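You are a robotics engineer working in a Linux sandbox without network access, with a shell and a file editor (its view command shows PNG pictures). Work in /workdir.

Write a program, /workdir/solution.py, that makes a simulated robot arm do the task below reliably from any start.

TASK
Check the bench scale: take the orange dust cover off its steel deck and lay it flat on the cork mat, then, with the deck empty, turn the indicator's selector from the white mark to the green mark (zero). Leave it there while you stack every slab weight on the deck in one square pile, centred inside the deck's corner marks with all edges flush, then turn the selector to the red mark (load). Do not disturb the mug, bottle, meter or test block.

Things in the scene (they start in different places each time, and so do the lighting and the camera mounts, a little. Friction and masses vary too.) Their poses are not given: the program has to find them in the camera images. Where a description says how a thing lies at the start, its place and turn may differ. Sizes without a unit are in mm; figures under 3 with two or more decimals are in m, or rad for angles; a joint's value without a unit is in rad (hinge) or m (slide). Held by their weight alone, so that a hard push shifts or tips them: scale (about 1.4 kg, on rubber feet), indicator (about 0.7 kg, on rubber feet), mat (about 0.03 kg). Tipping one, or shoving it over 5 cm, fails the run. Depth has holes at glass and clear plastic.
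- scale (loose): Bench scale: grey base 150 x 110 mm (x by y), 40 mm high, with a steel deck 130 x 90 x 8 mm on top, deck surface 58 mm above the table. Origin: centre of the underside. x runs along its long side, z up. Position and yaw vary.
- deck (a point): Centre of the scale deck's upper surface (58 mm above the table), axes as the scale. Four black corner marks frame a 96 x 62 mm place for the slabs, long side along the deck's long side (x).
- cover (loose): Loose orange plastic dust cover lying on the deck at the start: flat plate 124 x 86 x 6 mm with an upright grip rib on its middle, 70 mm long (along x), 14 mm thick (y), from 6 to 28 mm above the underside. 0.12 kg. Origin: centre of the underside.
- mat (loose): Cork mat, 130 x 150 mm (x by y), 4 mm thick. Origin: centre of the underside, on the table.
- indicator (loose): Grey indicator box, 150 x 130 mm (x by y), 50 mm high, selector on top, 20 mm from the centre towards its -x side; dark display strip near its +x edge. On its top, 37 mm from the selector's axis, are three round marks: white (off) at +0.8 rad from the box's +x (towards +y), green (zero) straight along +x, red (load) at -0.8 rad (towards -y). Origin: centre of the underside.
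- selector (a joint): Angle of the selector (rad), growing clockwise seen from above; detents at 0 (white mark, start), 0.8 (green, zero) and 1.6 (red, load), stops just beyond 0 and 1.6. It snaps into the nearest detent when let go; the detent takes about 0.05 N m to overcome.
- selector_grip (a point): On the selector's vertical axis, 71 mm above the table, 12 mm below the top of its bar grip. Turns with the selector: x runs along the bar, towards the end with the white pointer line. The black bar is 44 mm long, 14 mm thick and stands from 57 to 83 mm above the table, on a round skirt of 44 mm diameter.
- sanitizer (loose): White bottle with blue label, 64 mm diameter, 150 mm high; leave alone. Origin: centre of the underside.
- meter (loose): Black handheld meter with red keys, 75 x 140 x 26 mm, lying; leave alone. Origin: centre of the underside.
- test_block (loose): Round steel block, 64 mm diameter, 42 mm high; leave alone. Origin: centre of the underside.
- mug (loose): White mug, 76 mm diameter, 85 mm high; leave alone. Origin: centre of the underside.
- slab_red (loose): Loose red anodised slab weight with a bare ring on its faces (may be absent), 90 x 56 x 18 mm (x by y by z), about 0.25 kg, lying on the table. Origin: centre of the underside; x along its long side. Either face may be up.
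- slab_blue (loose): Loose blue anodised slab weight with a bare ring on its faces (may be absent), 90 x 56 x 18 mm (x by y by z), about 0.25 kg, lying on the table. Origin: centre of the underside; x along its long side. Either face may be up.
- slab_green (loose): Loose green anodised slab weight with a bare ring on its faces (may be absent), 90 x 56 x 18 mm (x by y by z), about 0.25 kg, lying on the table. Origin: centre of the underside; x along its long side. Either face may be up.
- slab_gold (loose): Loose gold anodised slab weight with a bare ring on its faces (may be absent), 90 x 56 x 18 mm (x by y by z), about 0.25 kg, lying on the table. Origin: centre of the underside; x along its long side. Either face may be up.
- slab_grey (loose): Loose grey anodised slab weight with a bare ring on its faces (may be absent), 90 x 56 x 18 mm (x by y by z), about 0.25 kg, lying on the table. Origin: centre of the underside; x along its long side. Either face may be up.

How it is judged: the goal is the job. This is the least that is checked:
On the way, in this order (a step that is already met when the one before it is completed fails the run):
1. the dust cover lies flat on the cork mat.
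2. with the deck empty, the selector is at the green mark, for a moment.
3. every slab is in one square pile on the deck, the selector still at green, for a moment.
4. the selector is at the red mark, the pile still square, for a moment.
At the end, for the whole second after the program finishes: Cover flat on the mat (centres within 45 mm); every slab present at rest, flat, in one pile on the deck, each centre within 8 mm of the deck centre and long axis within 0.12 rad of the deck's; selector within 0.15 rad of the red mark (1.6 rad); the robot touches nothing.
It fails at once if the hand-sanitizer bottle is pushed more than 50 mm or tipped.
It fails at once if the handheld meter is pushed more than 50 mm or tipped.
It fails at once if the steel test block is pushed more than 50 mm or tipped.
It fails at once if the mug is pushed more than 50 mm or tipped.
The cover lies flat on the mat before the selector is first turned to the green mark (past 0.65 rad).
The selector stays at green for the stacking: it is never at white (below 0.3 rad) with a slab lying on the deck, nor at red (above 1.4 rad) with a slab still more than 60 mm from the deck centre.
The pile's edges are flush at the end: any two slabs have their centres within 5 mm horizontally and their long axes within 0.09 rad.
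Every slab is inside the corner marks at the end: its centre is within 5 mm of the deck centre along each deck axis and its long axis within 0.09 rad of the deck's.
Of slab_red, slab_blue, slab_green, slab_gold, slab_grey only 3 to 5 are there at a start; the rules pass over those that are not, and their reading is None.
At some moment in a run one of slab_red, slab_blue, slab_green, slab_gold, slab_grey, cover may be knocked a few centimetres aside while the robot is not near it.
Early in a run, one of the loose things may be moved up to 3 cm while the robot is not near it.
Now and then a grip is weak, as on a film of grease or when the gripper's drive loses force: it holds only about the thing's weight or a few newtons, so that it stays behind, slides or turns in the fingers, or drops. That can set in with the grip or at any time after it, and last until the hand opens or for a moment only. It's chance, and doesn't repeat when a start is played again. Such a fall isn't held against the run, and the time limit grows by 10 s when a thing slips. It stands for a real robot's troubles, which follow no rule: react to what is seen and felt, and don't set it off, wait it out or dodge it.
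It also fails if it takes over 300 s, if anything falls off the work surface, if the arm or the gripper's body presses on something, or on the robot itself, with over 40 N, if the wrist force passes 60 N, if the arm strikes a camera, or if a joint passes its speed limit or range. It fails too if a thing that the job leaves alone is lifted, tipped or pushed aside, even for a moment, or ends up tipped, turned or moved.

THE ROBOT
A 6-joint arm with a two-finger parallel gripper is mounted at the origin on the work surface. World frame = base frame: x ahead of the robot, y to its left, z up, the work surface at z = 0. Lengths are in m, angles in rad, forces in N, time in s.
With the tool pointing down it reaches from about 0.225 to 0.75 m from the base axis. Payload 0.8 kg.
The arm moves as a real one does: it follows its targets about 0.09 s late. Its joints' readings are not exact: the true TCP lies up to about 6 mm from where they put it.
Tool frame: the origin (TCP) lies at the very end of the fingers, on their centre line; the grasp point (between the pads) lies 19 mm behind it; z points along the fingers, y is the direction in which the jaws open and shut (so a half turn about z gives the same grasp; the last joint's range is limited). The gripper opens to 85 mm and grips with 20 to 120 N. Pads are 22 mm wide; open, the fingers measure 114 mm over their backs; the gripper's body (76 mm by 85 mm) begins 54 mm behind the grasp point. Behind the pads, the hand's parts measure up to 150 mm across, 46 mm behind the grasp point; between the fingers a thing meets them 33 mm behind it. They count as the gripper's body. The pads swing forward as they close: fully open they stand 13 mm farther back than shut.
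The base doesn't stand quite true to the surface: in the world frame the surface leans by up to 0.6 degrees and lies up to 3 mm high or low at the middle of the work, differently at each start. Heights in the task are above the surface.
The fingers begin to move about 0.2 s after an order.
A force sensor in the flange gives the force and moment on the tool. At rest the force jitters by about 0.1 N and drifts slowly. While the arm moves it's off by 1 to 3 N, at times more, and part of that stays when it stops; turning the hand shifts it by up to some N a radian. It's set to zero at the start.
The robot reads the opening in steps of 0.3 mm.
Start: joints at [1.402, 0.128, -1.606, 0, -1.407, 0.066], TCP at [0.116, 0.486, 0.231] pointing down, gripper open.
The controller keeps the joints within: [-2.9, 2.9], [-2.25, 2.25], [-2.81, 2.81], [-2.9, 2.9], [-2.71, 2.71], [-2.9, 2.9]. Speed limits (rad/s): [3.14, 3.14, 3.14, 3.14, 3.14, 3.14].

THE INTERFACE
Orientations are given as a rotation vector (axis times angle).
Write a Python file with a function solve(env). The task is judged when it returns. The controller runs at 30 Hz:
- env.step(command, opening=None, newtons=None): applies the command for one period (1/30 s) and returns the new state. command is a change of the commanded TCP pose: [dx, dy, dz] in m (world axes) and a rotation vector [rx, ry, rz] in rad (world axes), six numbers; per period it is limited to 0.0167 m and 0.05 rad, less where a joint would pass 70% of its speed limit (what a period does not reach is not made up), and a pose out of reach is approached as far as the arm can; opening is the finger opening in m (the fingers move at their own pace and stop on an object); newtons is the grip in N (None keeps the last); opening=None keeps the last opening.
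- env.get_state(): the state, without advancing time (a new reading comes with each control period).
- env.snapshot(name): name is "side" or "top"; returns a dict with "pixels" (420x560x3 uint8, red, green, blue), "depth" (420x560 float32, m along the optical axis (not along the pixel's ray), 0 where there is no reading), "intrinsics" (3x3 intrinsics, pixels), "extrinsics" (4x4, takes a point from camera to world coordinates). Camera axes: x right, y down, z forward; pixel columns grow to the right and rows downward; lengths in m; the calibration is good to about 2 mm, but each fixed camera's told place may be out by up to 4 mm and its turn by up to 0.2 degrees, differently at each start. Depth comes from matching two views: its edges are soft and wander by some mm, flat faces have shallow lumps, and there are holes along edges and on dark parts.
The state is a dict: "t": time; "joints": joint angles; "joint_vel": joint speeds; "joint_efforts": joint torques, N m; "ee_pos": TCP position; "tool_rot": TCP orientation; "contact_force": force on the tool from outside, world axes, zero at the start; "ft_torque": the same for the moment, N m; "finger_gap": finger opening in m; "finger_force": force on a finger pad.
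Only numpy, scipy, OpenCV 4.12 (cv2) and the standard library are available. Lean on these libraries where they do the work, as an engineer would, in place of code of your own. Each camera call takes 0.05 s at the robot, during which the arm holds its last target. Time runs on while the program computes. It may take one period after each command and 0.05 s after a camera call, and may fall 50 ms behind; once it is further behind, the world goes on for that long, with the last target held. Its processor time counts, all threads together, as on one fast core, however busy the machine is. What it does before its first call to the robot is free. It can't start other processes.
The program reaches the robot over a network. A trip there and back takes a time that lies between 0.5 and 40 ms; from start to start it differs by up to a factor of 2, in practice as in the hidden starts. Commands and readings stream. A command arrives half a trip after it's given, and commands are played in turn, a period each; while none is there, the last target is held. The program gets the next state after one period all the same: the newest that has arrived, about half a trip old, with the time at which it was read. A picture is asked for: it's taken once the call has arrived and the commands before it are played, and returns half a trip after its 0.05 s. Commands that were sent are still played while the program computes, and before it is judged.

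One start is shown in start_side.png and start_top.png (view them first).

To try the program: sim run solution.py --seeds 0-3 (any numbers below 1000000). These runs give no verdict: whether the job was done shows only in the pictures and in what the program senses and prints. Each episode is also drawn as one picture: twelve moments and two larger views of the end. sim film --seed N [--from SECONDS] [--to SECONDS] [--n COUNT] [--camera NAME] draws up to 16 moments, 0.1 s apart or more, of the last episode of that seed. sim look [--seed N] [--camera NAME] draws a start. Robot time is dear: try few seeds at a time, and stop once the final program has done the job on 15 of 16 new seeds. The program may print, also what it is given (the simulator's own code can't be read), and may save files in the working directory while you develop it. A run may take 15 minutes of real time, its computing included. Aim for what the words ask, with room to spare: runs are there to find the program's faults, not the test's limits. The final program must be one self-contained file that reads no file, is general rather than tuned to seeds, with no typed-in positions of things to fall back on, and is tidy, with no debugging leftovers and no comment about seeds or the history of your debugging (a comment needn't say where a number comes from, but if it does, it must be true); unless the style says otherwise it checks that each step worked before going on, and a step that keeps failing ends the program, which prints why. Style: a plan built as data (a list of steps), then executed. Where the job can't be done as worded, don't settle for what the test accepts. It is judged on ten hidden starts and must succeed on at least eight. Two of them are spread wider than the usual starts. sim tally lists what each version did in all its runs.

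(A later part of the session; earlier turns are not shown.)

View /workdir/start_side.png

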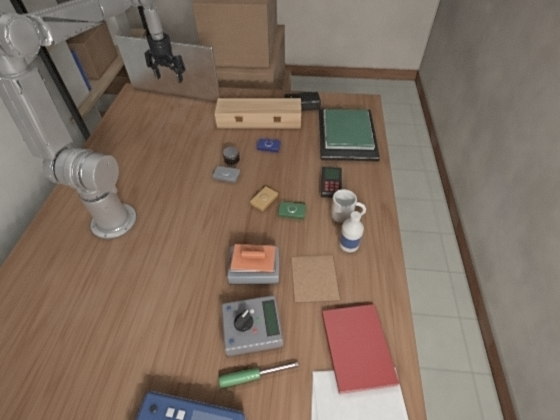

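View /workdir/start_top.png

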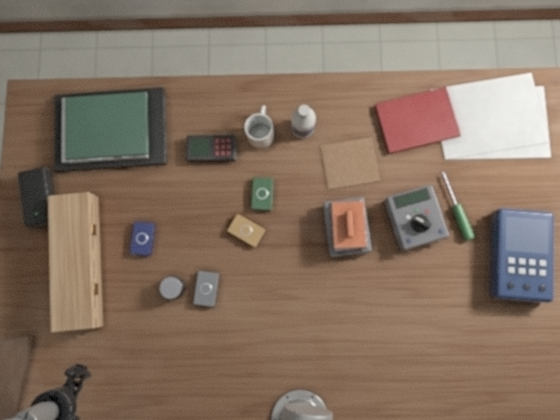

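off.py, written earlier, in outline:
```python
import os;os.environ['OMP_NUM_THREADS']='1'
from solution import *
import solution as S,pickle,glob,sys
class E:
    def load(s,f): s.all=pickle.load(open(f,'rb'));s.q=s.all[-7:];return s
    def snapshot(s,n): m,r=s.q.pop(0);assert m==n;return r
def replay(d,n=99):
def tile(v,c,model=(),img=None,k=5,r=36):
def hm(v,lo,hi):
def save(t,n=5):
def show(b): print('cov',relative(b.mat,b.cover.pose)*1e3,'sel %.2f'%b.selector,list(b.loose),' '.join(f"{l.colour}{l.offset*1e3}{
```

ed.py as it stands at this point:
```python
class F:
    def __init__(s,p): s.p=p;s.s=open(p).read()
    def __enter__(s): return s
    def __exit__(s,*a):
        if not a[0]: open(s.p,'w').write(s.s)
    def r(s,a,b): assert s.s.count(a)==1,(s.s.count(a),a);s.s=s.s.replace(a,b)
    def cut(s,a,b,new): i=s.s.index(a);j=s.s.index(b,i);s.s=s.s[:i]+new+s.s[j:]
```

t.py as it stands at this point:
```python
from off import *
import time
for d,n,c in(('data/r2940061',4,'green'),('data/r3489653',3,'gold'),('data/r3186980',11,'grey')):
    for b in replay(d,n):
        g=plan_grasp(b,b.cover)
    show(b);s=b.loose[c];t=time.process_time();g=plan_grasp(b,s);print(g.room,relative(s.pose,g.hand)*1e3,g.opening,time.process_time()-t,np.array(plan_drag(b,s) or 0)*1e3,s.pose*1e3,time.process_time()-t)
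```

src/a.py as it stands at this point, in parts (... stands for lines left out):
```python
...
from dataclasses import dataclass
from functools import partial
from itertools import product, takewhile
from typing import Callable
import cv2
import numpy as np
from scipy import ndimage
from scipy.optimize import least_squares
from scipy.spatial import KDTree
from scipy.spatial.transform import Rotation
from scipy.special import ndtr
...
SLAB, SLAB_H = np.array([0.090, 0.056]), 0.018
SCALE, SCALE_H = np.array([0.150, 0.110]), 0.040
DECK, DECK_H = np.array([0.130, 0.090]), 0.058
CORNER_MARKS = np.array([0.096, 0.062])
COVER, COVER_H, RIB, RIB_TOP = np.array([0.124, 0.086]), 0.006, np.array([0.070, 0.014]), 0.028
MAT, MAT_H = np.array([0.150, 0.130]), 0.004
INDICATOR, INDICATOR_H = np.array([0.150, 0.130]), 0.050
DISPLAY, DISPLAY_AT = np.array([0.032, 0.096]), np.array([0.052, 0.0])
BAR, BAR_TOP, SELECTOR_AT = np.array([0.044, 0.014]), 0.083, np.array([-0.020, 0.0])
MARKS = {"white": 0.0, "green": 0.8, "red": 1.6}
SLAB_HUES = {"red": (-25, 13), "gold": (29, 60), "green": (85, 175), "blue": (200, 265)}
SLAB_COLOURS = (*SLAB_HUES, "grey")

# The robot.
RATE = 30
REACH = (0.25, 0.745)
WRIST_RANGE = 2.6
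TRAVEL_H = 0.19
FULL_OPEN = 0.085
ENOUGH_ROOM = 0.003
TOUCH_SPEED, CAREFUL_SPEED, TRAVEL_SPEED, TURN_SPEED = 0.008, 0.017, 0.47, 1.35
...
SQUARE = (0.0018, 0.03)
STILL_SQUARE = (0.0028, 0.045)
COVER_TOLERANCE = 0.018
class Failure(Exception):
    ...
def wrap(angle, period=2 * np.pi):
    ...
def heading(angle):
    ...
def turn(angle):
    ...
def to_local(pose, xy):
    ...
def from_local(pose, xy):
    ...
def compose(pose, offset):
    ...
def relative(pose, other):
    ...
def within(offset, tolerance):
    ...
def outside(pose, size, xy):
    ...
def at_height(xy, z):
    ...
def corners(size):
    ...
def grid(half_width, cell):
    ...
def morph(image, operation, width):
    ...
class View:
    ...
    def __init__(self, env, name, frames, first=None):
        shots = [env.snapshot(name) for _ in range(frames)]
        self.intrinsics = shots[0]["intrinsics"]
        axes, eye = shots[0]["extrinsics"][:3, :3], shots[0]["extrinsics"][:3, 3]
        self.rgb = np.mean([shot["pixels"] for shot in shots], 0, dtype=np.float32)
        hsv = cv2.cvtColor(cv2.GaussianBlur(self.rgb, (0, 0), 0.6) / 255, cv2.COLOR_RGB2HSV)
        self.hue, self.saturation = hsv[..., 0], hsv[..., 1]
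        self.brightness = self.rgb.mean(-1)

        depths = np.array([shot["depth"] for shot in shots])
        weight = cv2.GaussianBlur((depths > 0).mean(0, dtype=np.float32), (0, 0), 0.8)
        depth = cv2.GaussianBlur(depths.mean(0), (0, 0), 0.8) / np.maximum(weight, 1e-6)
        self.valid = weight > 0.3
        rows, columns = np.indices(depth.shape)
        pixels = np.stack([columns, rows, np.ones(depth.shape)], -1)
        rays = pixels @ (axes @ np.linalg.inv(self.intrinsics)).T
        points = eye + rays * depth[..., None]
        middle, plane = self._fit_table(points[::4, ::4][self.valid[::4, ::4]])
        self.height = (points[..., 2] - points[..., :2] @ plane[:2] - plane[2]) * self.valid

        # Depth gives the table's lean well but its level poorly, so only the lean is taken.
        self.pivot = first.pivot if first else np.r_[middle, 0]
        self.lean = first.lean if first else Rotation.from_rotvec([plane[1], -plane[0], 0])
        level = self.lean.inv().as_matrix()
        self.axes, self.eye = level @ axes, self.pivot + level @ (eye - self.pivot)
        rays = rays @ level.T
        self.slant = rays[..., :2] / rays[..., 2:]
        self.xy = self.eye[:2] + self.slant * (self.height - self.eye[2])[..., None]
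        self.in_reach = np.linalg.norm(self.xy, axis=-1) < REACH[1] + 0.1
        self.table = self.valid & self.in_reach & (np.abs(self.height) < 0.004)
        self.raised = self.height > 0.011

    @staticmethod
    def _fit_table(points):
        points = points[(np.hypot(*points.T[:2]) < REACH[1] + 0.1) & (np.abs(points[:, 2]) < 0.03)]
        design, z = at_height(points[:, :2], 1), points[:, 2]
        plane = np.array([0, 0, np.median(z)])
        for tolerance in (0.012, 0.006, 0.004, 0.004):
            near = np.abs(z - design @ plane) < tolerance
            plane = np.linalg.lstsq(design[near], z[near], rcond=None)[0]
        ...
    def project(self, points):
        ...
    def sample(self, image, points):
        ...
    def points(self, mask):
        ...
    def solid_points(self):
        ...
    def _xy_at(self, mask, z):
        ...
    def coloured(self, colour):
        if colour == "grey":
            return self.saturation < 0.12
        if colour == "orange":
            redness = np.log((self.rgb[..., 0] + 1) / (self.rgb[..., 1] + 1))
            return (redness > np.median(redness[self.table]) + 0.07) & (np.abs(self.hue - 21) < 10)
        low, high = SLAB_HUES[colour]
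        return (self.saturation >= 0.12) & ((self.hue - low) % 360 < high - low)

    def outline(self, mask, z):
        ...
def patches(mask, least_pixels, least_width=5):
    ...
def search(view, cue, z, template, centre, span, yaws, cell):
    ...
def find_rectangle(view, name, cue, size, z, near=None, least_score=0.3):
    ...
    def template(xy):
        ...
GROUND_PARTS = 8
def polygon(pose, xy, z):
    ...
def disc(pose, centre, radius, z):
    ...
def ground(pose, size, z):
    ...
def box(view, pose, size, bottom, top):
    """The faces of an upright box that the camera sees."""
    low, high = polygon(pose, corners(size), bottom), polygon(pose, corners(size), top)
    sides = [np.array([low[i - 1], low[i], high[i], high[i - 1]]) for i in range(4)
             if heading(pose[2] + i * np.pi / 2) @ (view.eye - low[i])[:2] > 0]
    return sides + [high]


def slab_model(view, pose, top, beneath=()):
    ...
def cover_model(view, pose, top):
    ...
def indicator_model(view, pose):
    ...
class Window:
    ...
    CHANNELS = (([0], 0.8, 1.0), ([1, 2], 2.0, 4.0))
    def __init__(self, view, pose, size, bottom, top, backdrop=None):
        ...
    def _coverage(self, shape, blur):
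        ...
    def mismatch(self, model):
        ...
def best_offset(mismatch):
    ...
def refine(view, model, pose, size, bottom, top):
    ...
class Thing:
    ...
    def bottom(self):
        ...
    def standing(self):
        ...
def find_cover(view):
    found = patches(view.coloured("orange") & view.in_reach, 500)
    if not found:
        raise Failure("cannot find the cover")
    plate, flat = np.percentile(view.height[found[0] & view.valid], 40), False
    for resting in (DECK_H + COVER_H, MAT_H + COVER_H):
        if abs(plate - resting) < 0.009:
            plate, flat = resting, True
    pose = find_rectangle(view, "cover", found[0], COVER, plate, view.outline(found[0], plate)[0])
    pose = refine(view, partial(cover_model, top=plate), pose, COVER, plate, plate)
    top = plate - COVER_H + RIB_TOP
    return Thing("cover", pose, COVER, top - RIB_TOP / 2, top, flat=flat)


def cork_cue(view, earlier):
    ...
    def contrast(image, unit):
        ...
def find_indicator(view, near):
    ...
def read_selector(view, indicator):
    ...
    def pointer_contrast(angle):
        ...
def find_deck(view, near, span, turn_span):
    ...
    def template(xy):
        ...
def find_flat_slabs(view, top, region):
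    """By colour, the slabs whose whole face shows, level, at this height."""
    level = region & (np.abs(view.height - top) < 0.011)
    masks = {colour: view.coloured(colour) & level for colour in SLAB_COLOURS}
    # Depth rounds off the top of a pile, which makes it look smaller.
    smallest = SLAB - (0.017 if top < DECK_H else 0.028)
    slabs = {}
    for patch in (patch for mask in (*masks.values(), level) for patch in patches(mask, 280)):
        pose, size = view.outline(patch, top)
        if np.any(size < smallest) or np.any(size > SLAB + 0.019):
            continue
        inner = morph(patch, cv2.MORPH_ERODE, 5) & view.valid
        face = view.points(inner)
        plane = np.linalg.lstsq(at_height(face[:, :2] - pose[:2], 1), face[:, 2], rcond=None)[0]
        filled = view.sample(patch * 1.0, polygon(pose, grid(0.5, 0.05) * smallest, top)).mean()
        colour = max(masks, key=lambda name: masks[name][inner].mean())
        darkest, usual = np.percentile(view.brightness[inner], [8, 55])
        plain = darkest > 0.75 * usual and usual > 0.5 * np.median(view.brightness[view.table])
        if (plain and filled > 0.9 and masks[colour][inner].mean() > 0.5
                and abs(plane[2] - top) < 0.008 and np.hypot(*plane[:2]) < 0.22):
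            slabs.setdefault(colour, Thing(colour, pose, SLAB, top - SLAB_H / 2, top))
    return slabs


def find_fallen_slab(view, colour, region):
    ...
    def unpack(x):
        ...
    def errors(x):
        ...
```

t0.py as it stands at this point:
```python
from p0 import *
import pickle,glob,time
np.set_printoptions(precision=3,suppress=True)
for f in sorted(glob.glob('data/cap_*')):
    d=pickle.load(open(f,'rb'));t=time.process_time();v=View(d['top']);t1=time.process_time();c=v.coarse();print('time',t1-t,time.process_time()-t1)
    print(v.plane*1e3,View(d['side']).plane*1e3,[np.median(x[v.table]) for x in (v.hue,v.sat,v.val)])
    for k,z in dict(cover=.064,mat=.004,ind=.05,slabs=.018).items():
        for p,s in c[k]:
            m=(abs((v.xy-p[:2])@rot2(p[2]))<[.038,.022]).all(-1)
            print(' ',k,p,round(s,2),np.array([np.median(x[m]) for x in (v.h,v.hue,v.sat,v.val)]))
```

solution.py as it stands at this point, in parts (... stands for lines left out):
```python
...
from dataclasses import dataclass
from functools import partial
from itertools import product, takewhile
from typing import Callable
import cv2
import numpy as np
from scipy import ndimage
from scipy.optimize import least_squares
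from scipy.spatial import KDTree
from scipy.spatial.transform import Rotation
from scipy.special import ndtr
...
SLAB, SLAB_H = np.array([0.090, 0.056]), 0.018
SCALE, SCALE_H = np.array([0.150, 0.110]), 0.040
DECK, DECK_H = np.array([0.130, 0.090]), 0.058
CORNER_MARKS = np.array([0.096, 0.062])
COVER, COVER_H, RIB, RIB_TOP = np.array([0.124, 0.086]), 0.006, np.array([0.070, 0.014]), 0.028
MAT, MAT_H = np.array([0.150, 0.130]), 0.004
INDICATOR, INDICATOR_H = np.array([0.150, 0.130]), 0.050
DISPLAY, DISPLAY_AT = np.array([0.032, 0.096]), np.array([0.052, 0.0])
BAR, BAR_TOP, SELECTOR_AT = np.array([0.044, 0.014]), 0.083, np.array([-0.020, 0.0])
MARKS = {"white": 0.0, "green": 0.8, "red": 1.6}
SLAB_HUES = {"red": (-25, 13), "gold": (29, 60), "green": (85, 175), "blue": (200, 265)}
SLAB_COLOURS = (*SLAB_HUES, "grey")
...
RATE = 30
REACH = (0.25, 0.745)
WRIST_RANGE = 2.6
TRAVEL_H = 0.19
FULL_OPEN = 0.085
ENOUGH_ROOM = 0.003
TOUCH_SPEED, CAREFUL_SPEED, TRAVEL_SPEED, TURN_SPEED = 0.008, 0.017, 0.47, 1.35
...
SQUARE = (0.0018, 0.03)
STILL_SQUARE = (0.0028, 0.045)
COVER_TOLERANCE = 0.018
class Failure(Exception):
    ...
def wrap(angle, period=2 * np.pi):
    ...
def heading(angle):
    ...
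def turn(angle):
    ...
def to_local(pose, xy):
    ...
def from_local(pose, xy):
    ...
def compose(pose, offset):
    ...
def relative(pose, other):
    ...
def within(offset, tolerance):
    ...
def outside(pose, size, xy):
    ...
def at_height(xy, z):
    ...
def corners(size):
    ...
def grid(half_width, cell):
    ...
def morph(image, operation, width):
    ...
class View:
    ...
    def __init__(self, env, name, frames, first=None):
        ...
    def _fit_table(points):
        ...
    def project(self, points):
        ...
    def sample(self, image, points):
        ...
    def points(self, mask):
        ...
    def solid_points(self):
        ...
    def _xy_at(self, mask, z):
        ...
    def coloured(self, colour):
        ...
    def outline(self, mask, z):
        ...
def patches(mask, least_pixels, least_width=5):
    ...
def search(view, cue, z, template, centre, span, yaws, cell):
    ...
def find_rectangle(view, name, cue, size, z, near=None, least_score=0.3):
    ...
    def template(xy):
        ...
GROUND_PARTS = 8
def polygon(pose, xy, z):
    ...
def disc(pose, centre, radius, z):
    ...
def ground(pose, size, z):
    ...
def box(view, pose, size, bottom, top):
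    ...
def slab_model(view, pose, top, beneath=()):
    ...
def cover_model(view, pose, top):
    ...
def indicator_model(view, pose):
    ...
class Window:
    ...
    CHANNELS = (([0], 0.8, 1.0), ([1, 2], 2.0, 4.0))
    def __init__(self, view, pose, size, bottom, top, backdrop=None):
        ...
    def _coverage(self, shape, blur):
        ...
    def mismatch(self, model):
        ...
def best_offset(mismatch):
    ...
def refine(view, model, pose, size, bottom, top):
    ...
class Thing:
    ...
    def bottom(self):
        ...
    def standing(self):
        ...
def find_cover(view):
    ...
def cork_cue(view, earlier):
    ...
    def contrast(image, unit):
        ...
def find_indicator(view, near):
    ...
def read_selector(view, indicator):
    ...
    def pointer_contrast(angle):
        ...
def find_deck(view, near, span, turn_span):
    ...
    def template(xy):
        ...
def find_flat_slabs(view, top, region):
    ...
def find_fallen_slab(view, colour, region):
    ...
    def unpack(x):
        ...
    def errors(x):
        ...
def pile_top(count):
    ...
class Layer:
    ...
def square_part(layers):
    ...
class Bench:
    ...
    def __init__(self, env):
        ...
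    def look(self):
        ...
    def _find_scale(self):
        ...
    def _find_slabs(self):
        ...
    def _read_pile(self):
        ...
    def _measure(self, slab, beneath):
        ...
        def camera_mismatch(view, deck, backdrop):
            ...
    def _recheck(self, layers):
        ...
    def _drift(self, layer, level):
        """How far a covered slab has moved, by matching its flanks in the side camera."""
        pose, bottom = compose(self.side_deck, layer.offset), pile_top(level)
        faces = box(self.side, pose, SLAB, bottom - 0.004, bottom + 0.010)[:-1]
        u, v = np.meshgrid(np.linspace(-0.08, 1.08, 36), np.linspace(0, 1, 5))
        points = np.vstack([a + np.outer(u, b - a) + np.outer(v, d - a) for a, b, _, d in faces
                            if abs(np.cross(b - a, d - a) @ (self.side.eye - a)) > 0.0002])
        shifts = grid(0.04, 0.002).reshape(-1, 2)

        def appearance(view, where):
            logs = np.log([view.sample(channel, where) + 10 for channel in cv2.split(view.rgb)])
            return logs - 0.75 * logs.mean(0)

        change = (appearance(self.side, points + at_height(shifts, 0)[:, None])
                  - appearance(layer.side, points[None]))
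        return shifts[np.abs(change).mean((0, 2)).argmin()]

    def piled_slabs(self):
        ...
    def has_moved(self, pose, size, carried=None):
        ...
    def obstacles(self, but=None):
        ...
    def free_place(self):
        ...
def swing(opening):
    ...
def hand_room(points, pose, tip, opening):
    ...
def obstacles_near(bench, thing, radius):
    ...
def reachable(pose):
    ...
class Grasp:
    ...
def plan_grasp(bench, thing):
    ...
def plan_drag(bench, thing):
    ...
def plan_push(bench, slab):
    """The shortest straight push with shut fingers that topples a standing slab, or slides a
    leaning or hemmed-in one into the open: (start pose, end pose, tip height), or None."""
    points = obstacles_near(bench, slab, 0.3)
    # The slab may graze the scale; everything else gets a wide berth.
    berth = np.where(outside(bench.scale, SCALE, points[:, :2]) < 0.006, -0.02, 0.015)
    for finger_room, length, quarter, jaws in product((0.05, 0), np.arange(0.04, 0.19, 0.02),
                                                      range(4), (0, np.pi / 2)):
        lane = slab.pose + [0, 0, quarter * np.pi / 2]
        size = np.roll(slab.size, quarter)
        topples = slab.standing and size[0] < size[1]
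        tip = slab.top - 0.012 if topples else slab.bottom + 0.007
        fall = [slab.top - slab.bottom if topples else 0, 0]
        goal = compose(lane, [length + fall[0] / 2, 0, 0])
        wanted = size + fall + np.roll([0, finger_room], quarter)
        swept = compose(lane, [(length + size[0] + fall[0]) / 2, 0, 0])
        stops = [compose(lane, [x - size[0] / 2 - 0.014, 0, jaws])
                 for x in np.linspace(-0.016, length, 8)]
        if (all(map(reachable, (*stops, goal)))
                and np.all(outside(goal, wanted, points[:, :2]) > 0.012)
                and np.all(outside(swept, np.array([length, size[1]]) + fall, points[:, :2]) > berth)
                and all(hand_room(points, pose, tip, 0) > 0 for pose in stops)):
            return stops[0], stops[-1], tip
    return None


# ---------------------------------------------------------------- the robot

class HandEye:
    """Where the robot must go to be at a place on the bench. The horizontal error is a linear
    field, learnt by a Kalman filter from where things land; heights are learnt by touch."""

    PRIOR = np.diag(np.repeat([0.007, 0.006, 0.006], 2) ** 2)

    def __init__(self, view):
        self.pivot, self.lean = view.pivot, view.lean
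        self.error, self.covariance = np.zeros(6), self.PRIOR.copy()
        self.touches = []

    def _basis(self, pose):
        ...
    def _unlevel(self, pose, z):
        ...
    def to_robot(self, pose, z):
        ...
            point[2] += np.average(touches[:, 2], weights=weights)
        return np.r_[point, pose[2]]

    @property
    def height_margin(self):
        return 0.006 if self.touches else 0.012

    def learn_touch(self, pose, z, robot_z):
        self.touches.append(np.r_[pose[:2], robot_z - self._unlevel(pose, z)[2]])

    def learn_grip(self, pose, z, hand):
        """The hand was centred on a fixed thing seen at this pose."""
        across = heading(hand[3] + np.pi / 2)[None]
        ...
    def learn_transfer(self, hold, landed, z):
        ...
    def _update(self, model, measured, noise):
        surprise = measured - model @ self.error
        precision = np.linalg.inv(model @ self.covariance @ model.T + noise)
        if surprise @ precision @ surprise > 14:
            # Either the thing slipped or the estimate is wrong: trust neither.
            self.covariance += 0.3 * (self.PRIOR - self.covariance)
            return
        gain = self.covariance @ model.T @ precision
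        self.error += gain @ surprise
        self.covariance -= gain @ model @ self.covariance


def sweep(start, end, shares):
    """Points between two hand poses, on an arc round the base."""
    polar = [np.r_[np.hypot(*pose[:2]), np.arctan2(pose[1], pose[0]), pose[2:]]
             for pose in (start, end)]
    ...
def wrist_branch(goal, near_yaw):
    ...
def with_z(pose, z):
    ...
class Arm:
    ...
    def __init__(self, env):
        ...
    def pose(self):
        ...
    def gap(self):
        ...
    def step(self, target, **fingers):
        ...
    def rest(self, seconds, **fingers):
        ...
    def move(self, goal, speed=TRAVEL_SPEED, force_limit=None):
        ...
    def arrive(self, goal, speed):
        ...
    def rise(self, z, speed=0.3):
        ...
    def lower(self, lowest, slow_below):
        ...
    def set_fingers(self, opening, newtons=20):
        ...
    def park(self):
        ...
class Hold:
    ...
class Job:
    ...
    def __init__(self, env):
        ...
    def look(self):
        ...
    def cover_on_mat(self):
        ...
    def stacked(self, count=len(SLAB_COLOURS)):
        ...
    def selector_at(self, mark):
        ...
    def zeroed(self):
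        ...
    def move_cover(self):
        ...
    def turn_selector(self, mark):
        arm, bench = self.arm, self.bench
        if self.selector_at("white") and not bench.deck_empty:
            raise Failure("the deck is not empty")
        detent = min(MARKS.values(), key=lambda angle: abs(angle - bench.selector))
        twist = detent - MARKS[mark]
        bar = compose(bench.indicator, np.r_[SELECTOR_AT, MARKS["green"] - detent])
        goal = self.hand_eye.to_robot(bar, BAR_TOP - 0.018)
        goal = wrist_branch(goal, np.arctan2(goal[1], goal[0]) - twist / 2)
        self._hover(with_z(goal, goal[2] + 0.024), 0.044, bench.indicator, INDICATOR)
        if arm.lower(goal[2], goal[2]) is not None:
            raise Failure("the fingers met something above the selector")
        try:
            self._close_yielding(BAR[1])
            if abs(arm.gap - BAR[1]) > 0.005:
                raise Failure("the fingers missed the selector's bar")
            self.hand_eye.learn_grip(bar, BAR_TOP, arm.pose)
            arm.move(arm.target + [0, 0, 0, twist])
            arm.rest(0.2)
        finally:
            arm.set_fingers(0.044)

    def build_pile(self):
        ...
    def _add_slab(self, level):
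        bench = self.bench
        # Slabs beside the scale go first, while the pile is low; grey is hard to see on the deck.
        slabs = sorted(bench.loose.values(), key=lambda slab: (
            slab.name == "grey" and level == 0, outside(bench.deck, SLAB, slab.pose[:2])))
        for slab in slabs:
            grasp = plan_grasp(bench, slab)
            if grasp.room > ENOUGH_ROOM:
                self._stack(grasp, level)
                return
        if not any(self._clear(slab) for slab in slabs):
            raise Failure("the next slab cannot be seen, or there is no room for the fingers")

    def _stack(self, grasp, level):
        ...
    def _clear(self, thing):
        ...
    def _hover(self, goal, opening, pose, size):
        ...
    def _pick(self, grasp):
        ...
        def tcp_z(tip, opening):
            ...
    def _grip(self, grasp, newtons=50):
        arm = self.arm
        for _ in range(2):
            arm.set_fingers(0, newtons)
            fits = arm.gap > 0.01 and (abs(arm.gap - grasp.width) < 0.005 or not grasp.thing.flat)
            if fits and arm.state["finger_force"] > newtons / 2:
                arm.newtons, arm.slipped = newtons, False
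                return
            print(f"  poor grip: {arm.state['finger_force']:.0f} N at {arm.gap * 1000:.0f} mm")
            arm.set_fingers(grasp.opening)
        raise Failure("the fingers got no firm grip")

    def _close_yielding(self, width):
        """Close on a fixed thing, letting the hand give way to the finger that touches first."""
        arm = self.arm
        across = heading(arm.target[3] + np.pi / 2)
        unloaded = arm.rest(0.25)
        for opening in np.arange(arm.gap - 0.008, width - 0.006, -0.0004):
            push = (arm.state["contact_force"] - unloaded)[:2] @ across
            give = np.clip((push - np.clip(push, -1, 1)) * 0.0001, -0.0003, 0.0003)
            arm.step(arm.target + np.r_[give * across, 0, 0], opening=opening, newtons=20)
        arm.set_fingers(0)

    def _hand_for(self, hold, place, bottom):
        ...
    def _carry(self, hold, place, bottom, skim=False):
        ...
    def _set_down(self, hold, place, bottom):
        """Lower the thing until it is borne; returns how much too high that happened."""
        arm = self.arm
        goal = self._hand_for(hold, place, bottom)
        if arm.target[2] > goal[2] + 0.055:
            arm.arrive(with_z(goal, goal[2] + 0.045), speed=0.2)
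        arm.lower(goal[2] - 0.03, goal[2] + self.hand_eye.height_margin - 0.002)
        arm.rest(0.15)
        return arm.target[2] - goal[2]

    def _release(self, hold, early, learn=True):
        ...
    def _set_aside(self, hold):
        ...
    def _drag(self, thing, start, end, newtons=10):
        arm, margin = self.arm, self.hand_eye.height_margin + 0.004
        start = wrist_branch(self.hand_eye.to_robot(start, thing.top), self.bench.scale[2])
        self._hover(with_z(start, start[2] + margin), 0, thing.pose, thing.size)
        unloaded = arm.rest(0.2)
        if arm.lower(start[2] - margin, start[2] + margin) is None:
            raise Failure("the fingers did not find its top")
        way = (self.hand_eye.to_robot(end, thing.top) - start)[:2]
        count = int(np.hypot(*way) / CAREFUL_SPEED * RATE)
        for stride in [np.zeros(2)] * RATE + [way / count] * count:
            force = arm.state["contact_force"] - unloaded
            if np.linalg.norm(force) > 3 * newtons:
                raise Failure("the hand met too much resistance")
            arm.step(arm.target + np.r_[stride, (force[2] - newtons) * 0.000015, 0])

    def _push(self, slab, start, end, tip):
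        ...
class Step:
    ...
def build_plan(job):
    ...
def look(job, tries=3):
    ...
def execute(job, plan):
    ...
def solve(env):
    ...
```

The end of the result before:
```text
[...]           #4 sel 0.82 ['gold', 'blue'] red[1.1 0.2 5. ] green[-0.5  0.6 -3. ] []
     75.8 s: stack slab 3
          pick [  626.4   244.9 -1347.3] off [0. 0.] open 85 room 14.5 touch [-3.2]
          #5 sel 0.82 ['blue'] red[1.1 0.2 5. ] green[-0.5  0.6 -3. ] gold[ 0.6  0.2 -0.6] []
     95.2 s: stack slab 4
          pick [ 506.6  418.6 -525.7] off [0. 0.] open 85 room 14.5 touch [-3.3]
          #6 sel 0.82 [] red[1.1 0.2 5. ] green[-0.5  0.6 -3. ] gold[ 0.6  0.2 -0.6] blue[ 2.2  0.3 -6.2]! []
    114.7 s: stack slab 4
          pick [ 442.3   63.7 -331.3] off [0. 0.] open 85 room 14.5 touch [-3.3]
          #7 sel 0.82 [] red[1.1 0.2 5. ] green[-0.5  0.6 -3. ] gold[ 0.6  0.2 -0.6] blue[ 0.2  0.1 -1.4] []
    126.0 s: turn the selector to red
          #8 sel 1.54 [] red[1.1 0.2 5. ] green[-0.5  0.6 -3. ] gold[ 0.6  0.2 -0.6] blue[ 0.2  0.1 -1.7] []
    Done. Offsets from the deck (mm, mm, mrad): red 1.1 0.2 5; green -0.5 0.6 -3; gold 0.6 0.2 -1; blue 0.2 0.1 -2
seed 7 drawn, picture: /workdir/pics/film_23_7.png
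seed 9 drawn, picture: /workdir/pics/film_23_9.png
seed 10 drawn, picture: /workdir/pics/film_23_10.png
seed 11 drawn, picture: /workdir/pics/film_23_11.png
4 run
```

```bash
cd /workdir; sim tally | tail -2; cat > t.py <<'E'
from off import *
L=pickle.load(open('data/r2940061/log','rb'))
print([(round(s['t'],1),round(float(s['ee_pos'][2])*1e3),round(s['finger_gap']*1e3),round(s['finger_force'])) for s in L[::4] if 64.5<s['t']<69.5])
L=pickle.load(open('data/r3212515/log','rb'))
print([(round(s['t'],1),round(float(s['ee_pos'][2])*1e3),round(s['finger_gap']*1e3),round(s['finger_force'])) for s in L[::3] if 7.8<s['t']<10 or 19<s['t']<21])
src=open('solution.py').read().replace("        return shifts[np.abs(change).mean((0, 2)).argmin()]","        c=np.abs(change).mean((0, 2));print(layer.colour,shifts[c.argmin()]*1e3,'%.3f %.3f'%(c.min(),c[len(c)//2]),end='; ');return shifts[c.argmin()]")
exec(src,S.__dict__);import off;off.Bench=S.Bench
for d in('data/r3489653','data/r2940061'):
  for b in replay(d):print()
for b in replay('data/r3212515',6):show(b)
E
python3 t.py
```

View /workdir/pics/film_23_7.png

```text
version 7, dev.py: 4 runs, on seeds 7,9-11; peak wrist force 11 N, highest fall 0 mm, largest shift of a thing to be left alone 0 mm
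The program as it stands hasn't run.
[(64.5, 191, 85, 0), (64.7, 190, 85, 0), (65.0, 189, 85, 0), (65.2, 176, 85, 0), (65.3, 149, 85, 0), (65.4, 117, 85, 0), (65.6, 89, 85, 0), (65.7, 73, 85, 0), (65.8, 71, 85, 0), (66.0, 71, 85, 0), (66.1, 71, 85, 0), (66.2, 71, 85, 0), (66.4, 71, 85, 0), (66.5, 68, 85, 0), (66.6, 65, 85, 0), (66.8, 63, 85, 0), (66.9, 60, 85, 0), (67.0, 59, 85, 0), (67.2, 59, 83, 0), (67.3, 59, 65, 0), (67.4, 60, 55, 56), (67.6, 60, 55, 56), (67.7, 62, 56, 8), (67.8, 65, 56, 6), (68.0, 66, 56, 6), (68.1, 66, 56, 6), (68.2, 66, 56, 6), (68.4, 65, 56, 6), (68.5, 63, 56, 7), (68.6, 62, 56, 7), (68.8, 61, 56, 8), (68.9, 60, 56, 7), (69.0, 58, 56, 6), (69.2, 57, 56, 6), (69.3, 56, 56, 6), (69.4, 56, 56, 7)]
[(7.8, 61, 54, 0), (7.9, 60, 54, 2), (8.0, 60, 54, 2), (8.1, 61, 54, 0), (8.2, 66, 54, 0), (8.3, 68, 54, 0), (8.4, 68, 48, 0), (8.5, 68, 33, 0), (8.6, 68, 18, 0), (8.7, 69, 13, 53), (8.8, 69, 13, 53), (8.9, 69, 13, 19), (9.0, 71, 14, 8), (9.1, 81, 14, 5), (9.2, 94, 4, 0), (9.3, 101, 0, 0), (9.4, 105, 0, 0), (9.5, 119, 0, 0), (9.6, 141, 0, 0), (9.7, 163, 0, 0), (9.8, 181, 0, 0), (9.9, 190, 0, 0), (19.0, 62, 54, 0), (19.1, 61, 54, 0), (19.2, 61, 54, 0), (19.3, 60, 54, 3), (19.4, 60, 54, 3), (19.5, 61, 54, 0), (19.6, 66, 54, 0), (19.7, 68, 54, 0), (19.8, 68, 48, 0), (19.9, 68, 33, 0), (20.0, 68, 18, 0), (20.1, 68, 13, 53), (20.2, 68, 13, 53), (20.3, 68, 13, 22), (20.4, 71, 14, 7), (20.5, 81, 14, 5), (20.6, 94, 4, 0), (20.7, 101, 0, 0), (20.8, 105, 0, 0), (20.9, 119, 0, 0)]





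green [0. 0.] 0.017 0.017; 
green [0. 0.] 0.019 0.019; grey [20. -6.] 0.027 0.029; 
green [0. 0.] 0.017 0.017; 
green [0. 0.] 0.019 0.019; grey [ 0. -2.] 0.027 0.029; 
green [0. 0.] 0.018 0.018; grey [ 0. -2.] 0.027 0.028; 






blue [0. 0.] 0.016 0.016; 
blue [0. 0.] 0.019 0.019; grey [0. 0.] 0.015 0.015; 
blue [0. 0.] 0.021 0.021; grey [0. 0.] 0.015 0.015; gold [0. 0.] 0.008 0.008; 
blue [0. 0.] 0.020 0.020; grey [0. 0.] 0.015 0.015; gold [0. 0.] 0.008 0.008; 
blue [0. 0.] 0.020 0.020; grey [0. 0.] 0.015 0.015; gold [0. 0.] 0.007 0.007; red [0. 0.] 0.017 0.017; 
blue [0. 0.] 0.020 0.020; grey [0. 0.] 0.014 0.014; gold [0. 0.] 0.007 0.007; red [0. 0.] 0.017 0.017; 
cov [  121.7   209.6 -1238.5] sel 0.02 ['red', 'gold', 'green', 'grey']  []
cov [  125.8   211.5 -1235.9] sel 0.02 ['red', 'gold', 'green', 'grey']  []
cov [  130.4   213.4 -1235.5] sel 0.02 ['red', 'gold', 'green', 'grey']  []
cov [46.3 66.2 20.7] sel 0.02 ['red', 'gold', 'green', 'grey']  []
cov [ 0.4  6.3 65.9] sel 0.02 ['red', 'gold', 'green', 'grey']  []
cov [ 0.5  6.4 66. ] sel 0.86 ['red', 'gold', 'green', 'grey']  []
```

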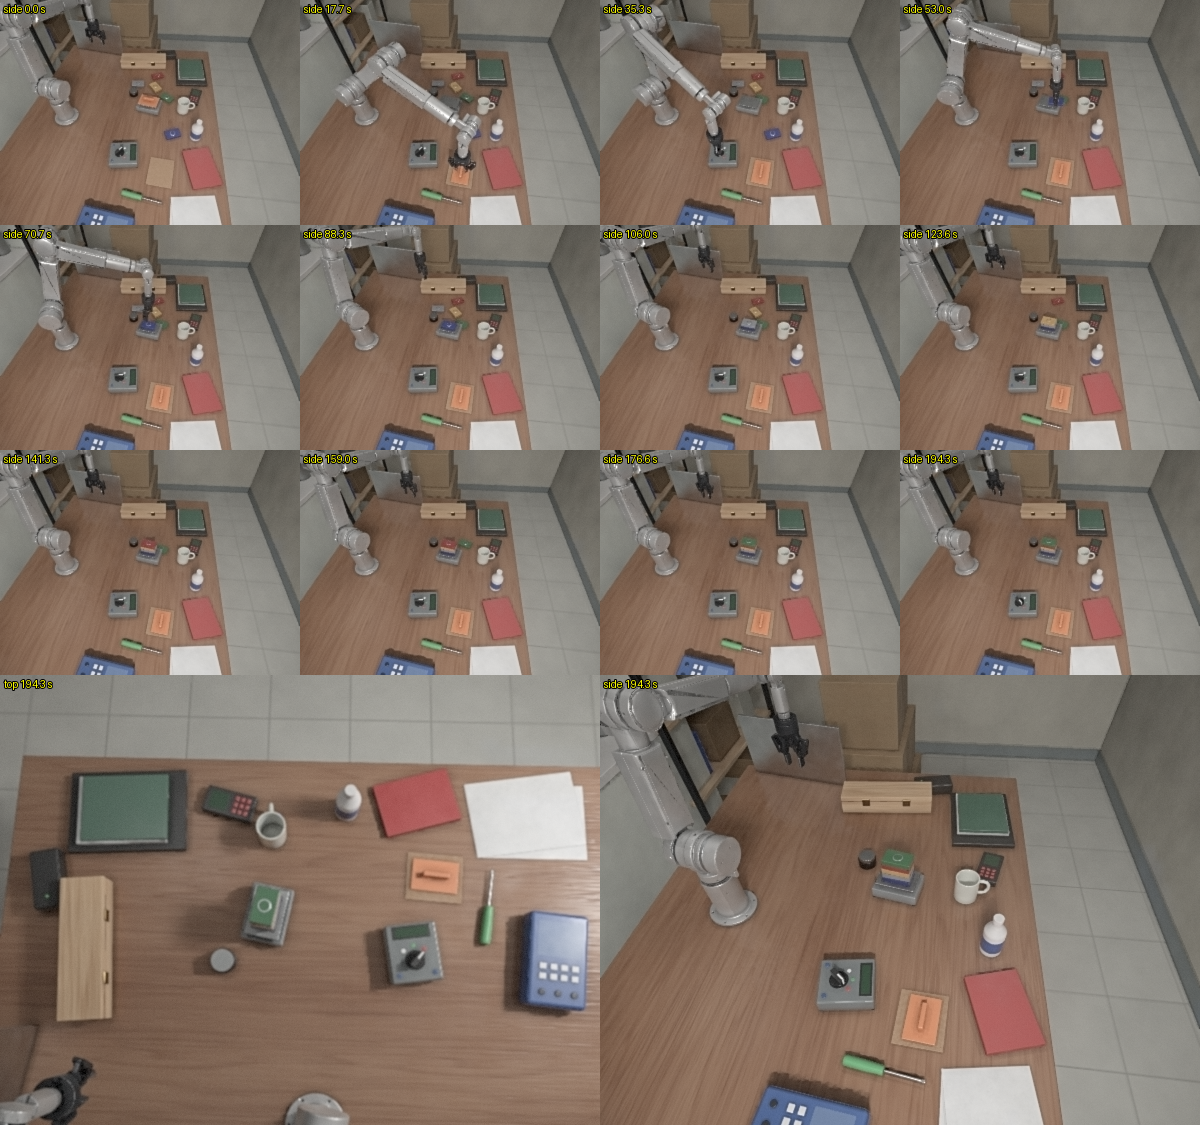

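```bash
cd /workdir; python3 - <<'E'
from ed import F
with F('src/a.py') as f:
    f.r("""        hsv = cv2.cvtColor(cv2.GaussianBlur(self.rgb, (0, 0), 0.6) / 255, cv2.COLOR_RGB2HSV)
        self.hue, self.saturation = hsv[..., 0], hsv[..., 1]
        self.brightness = self.rgb.mean(-1)
""","")
    f.r("        self.raised = self.height > 0.011\n","""        self.raised = self.height > 0.011

        # Hue and redness are taken against the wood, which cancels the tint of the light.
        smooth = cv2.GaussianBlur(self.rgb, (0, 0), 0.6) + 1
        hue, self.saturation, _ = cv2.split(cv2.cvtColor(smooth / 256, cv2.COLOR_RGB2HSV))
        self.hue = hue - np.median(hue[self.table]) + WOOD_HUE
        redness = np.log(smooth[..., 0] / smooth[..., 1])
        self.redness = redness - np.median(redness[self.table])
        self.brightness = self.rgb.mean(-1)
""")
    f.cut("            redness = np.log((self.rgb","        low, high =","            return (self.redness > 0.07) & (np.abs(self.hue - 21) < 10)\n")
    f.r("SLAB_HUES = {","WOOD_HUE = 24\nSLAB_HUES = {")
    f.r("""    plate, flat = np.percentile(view.height[found[0] & view.valid], 40), False
""","""    patch = max(found, key=lambda patch: np.median(view.redness[patch] * view.brightness[patch]))
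    plate, flat = np.percentile(view.height[patch & view.valid], 40), False
""")
    f.r('"cover", found[0], COVER, plate, view.outline(found[0], plate)','"cover", patch, COVER, plate, view.outline(patch, plate)')
    f.cut("        darkest, usual","        if (plain",'''        # The meter is much the same height, but black and covered in keys.
        plain = (np.percentile(texture[inner], 25) < 0.09
                 and np.median(view.brightness[inner]) > 0.35 * wood_brightness)
''')
    f.r("    slabs = {}\n","    texture = morph(np.log(view.brightness + 10), cv2.MORPH_GRADIENT, 3)\n    wood_brightness = np.median(view.brightness[view.table])\n    slabs = {}\n")
with F('src/b.py') as f:
    f.r("        return shifts[np.abs(change).mean((0, 2)).argmin()]","""        costs = np.abs(change).mean((0, 2))
        costs[~shifts.any(1)] *= 0.8    # a shift must match clearly better than none
        return shifts[costs.argmin()]""")
    f.r("""        if surprise @ precision @ surprise > 14:
            # Either the thing slipped or the estimate is wrong: trust neither.
            self.covariance += 0.3 * (self.PRIOR - self.covariance)
            return
        gain = self.covariance @ model.T @ precision
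        self.error += gain @ surprise
        self.covariance -= gain @ model @ self.covariance
""","""        gain = self.covariance @ model.T @ precision
        error = self.error + gain @ surprise
        if surprise @ precision @ surprise > 14 or np.hypot(*error[:2]) > self.LARGEST_ERROR:
            # Either the thing was disturbed or the estimate is wrong: trust neither.
            self.covariance += 0.3 * (self.PRIOR - self.covariance)
        else:
            self.error = error
            self.covariance -= gain @ model @ self.covariance
""")
    f.r("0.006], 2) ** 2)\n","0.006], 2) ** 2)\n    LARGEST_ERROR = 0.017\n")
    f.r("    def learn_touch",'''    def doubt(self, pose):
        """Standard deviation of the horizontal error that is left, in its worst direction."""
        basis = self._basis(pose)
        return np.sqrt(np.linalg.eigvalsh(basis @ self.covariance @ basis.T).max())

    def learn_touch''')
    f.cut("        for slab in slabs:\n            grasp = plan_grasp","        if not any(self._clear",'''        grasps = [grasp for slab in slabs if (grasp := plan_grasp(bench, slab)).room > ENOUGH_ROOM]
        if grasps:
            self._stack(min(grasps, key=lambda g: g.room < 1.5 * self.hand_eye.doubt(g.hand)), level)
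''')
    f.r("        if not any(self._clear","        elif not any(self._clear")
    f.r("        arm = self.arm\n        goal = self._hand_for(hold, place, bottom)\n        if arm","        arm, margin = self.arm, self.hand_eye.height_margin\n        goal = self._hand_for(hold, place, bottom)\n        if arm")
    f.r("arm.lower(goal[2] - 0.03, goal[2] + self.hand_eye.height_margin - 0.002)","arm.lower(goal[2] - (margin + 0.002 if bottom > MAT_H else 0.03), goal[2] + margin - 0.002)")
    f.r("""            arm.move(arm.target + [0, 0, 0, twist])
""","""            watched = (bench.deck, SCALE) if mark == "red" else (bench.cover.pose, COVER)
            if bench.has_moved(*watched):
                raise Failure("the bench has changed since it was checked")
            arm.move(arm.target + [0, 0, 0, twist])
""")
E
sh mk; cat > t.py <<'E'
from off import *
class E2:
    def __init__(s,d): s.d={k:list(d[k]) for k in('top','side')}
    def snapshot(s,n): return s.d[n].pop()
V=[View(E2(pickle.load(open(f,'rb'))),'top',4) for f in sorted(glob.glob('data/cap_*'))]+[View(E().load(d+'/01.pkl'),'top',4) for d in glob.glob('data/r*')]
for v in V:
    print(list(find_flat_slabs(v,SLAB_H,v.in_reach)))
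    lv=v.in_reach&(abs(v.height-.018)<.011);tx=morph(np.log(v.brightness+10),cv2.MORPH_GRADIENT,3)
    for c in SLAB_COLOURS:
        for p in patches(v.coloured(c)&lv,280):
            po,sz=v.outline(p,.018);i=morph(p,cv2.MORPH_ERODE,5)
            if (abs(sz-SLAB)<.03).all():print('   ',c,po[:2]*1e3,sz*1e3,'h %.0f tex %.3f br %.2f'%(v.height[i].mean()*1e3,np.percentile(tx[i],25),np.median(v.brightness[i])/np.median(v.brightness[v.table])))
for d in glob.glob('data/r*'):
    last=None
    for b in replay(d):
        if b.pile and last and last.colour==b.pile[-1].colour: print('moved',(b.pile[-1].offset-last.offset)*1e3,'drift',b._drift(last,len(b.pile)-1)@turn(b.deck[2])*1e3)
        last=b.pile[-1] if b.pile else None
    show(b)
E
python3 t.py
```

```text
['red', 'gold', 'blue', 'grey']
    red [572.2 411.8] [90.2 62.6] h 17 tex 0.044 br 0.88
    gold [482.9 290. ] [89.8 56.7] h 17 tex 0.019 br 1.31
    blue [352.9 375.7] [92.2 56.3] h 17 tex 0.037 br 0.81
    grey [578.6 107.4] [88.4 55.1] h 18 tex 0.018 br 1.33
    grey [726.6 413.1] [97.8 56.3] h 22 tex 0.064 br 0.59
['red', 'gold', 'blue', 'grey']
    red [614.4 361. ] [91. 55.] h 14 tex 0.035 br 0.92
    red [ 801.9 -221.9] [117.4  47.7] h 16 tex 0.026 br 0.95
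    red [776.7 214. ] [61.2 56.2] h 26 tex 0.276 br 0.78
    gold [576.9 230.2] [96.4 65. ] h 17 tex 0.021 br 1.30
    blue [669.3   7.8] [86.4 55.4] h 17 tex 0.046 br 0.87
    grey [382.9 316.7] [90.3 55.7] h 19 tex 0.023 br 1.12
    grey [724.5 414.7] [81.9 46.8] h 17 tex 0.050 br 0.62
['red', 'gold', 'green', 'blue', 'grey']
    red [574.2  29.5] [94.4 55.9] h 16 tex 0.030 br 0.91
    red [777.6 248.6] [60.5 55.1] h 23 tex 0.257 br 0.70
    gold [357.7 284.5] [91.2 62.7] h 18 tex 0.023 br 1.03
    green [695.4 118.1] [85.  55.9] h 19 tex 0.029 br 0.83
    blue [530.6 291.6] [86.4 55.3] h 18 tex 0.050 br 0.70
    grey [519.8 430.5] [88.4 56.7] h 18 tex 0.021 br 0.98
    grey [719.2 425.4] [92.6 53.7] h 19 tex 0.061 br 0.51
['red', 'gold', 'green', 'grey']
    red [715.  -42.8] [96.8 62.1] h 18 tex 0.042 br 0.90
    gold [687.4  94.5] [92.4 61.7] h 15 tex 0.020 br 1.31
    green [601.6 213.1] [85.7 53.8] h 21 tex 0.038 br 0.88
    grey [499.  392.7] [90.3 54.3] h 19 tex 0.024 br 1.15
    grey [727.9 411.3] [82.4 50.4] h 20 tex 0.042 br 0.76
['gold', 'green', 'grey']
    gold [728.1 -36.7] [93.8 65.7] h 18 tex 0.022 br 1.26
    green [430.9 309.7] [85.1 48.9] h 19 tex 0.043 br 0.77
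    grey [578.6 349.9] [87.1 54.9] h 16 tex 0.023 br 1.08
    grey [724.3 415.2] [85.8 50.1] h 18 tex 0.046 br 0.58
['red', 'gold', 'green', 'blue', 'grey']
    red [545.5 452.5] [94.6 60.4] h 18 tex 0.035 br 0.87
    gold [541.8 326.3] [93.6 65.2] h 17 tex 0.018 br 1.28
    green [631.3 224.4] [87.6 57.5] h 17 tex 0.033 br 0.92
    blue [684.7 -67.7] [88.6 57.3] h 17 tex 0.038 br 0.93
    grey [410.4 346.3] [90.5 55.2] h 18 tex 0.021 br 1.16
    grey [723.5 418.4] [102.2  59.3] h 19 tex 0.047 br 0.68
['red', 'gold', 'green', 'grey']
    red [691.   36.8] [85.9 54.8] h 16 tex 0.034 br 0.89
    gold [608.6 192.5] [90.2 58.3] h 15 tex 0.018 br 1.30
    green [411.1 249. ] [86.5 50.8] h 16 tex 0.035 br 0.85
    green [ 519.7 -404. ] [95.9 26.1] h 22 tex 0.065 br 0.96
    grey [628.  344.3] [90.3 55.8] h 19 tex 0.019 br 1.21
    grey [725.3 413.4] [78.9 45.2] h 18 tex 0.047 br 0.68
['red', 'gold', 'green', 'blue']
    red [409.6 236.3] [87.8 59.6] h 17 tex 0.041 br 0.97
    gold [574.9 233.6] [90.9 62. ] h 18 tex 0.018 br 1.46
    green [687.  70.] [85.3 50.5] h 16 tex 0.036 br 0.99
    blue [505.9 418. ] [86.9 56.4] h 18 tex 0.041 br 0.92
    grey [719.5 410.8] [78.2 59.7] h 20 tex 0.044 br 0.76
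moved [  0.4  -2.4 -27.1] drift [ 0.5 -1.9]
moved [-0.   0.  -0.4] drift [0. 0.]
cov [ 6.  -0.5 -5.1] sel 1.58 [] green[ 0.6  0.2 -1. ] grey[ -0.4   0.  -12.2] gold[ 0.   0.5 10.6] []
moved [ 0.8 -2.  -0.1] drift [ 0.4 -2. ]
moved [ 3.  -0.  -8.6] drift [2.  0.4]
moved [-0.  -0.   0.1] drift [0. 0.]
moved [-0.   0.   0.3] drift [0. 0.]
cov [-0.4 -1.5  1.7] sel 1.58 [] blue[ 0.4 -0.5  1.5] grey[ 0.8 -0.2 25.7] gold[-0.8  0.1  4.4] red[-0.1  0.2 -6.1] green[  1.2   0.3 -11.9] []
moved [ 2.6 -7.2  4.6] drift [ 0.4 -8.2]
moved [-1.8  0.7 -3.2] drift [0.4 2. ]
moved [0.  0.  0.2] drift [0. 0.]
cov [ 0.4  6.3 65.7] sel 1.66 [] gold[ 0.3 -0.1  0.4] red[-0.4  0.7 -6.2] green[1.4 0.4 1.3] grey[ 0.4 -0.6 -1. ] []
moved [-2.  -0.2  4.9] drift [-1.9 -0.6]
moved [ 0.   0.  -0.4] drift [0. 0.]
cov [ 3.4 -3.2 -4.2] sel 1.54 [] red[1.1 0.2 5. ] green[-0.5  0.6 -3. ] gold[ 0.6  0.2 -0.6] blue[ 0.2  0.1 -1.7] []
```

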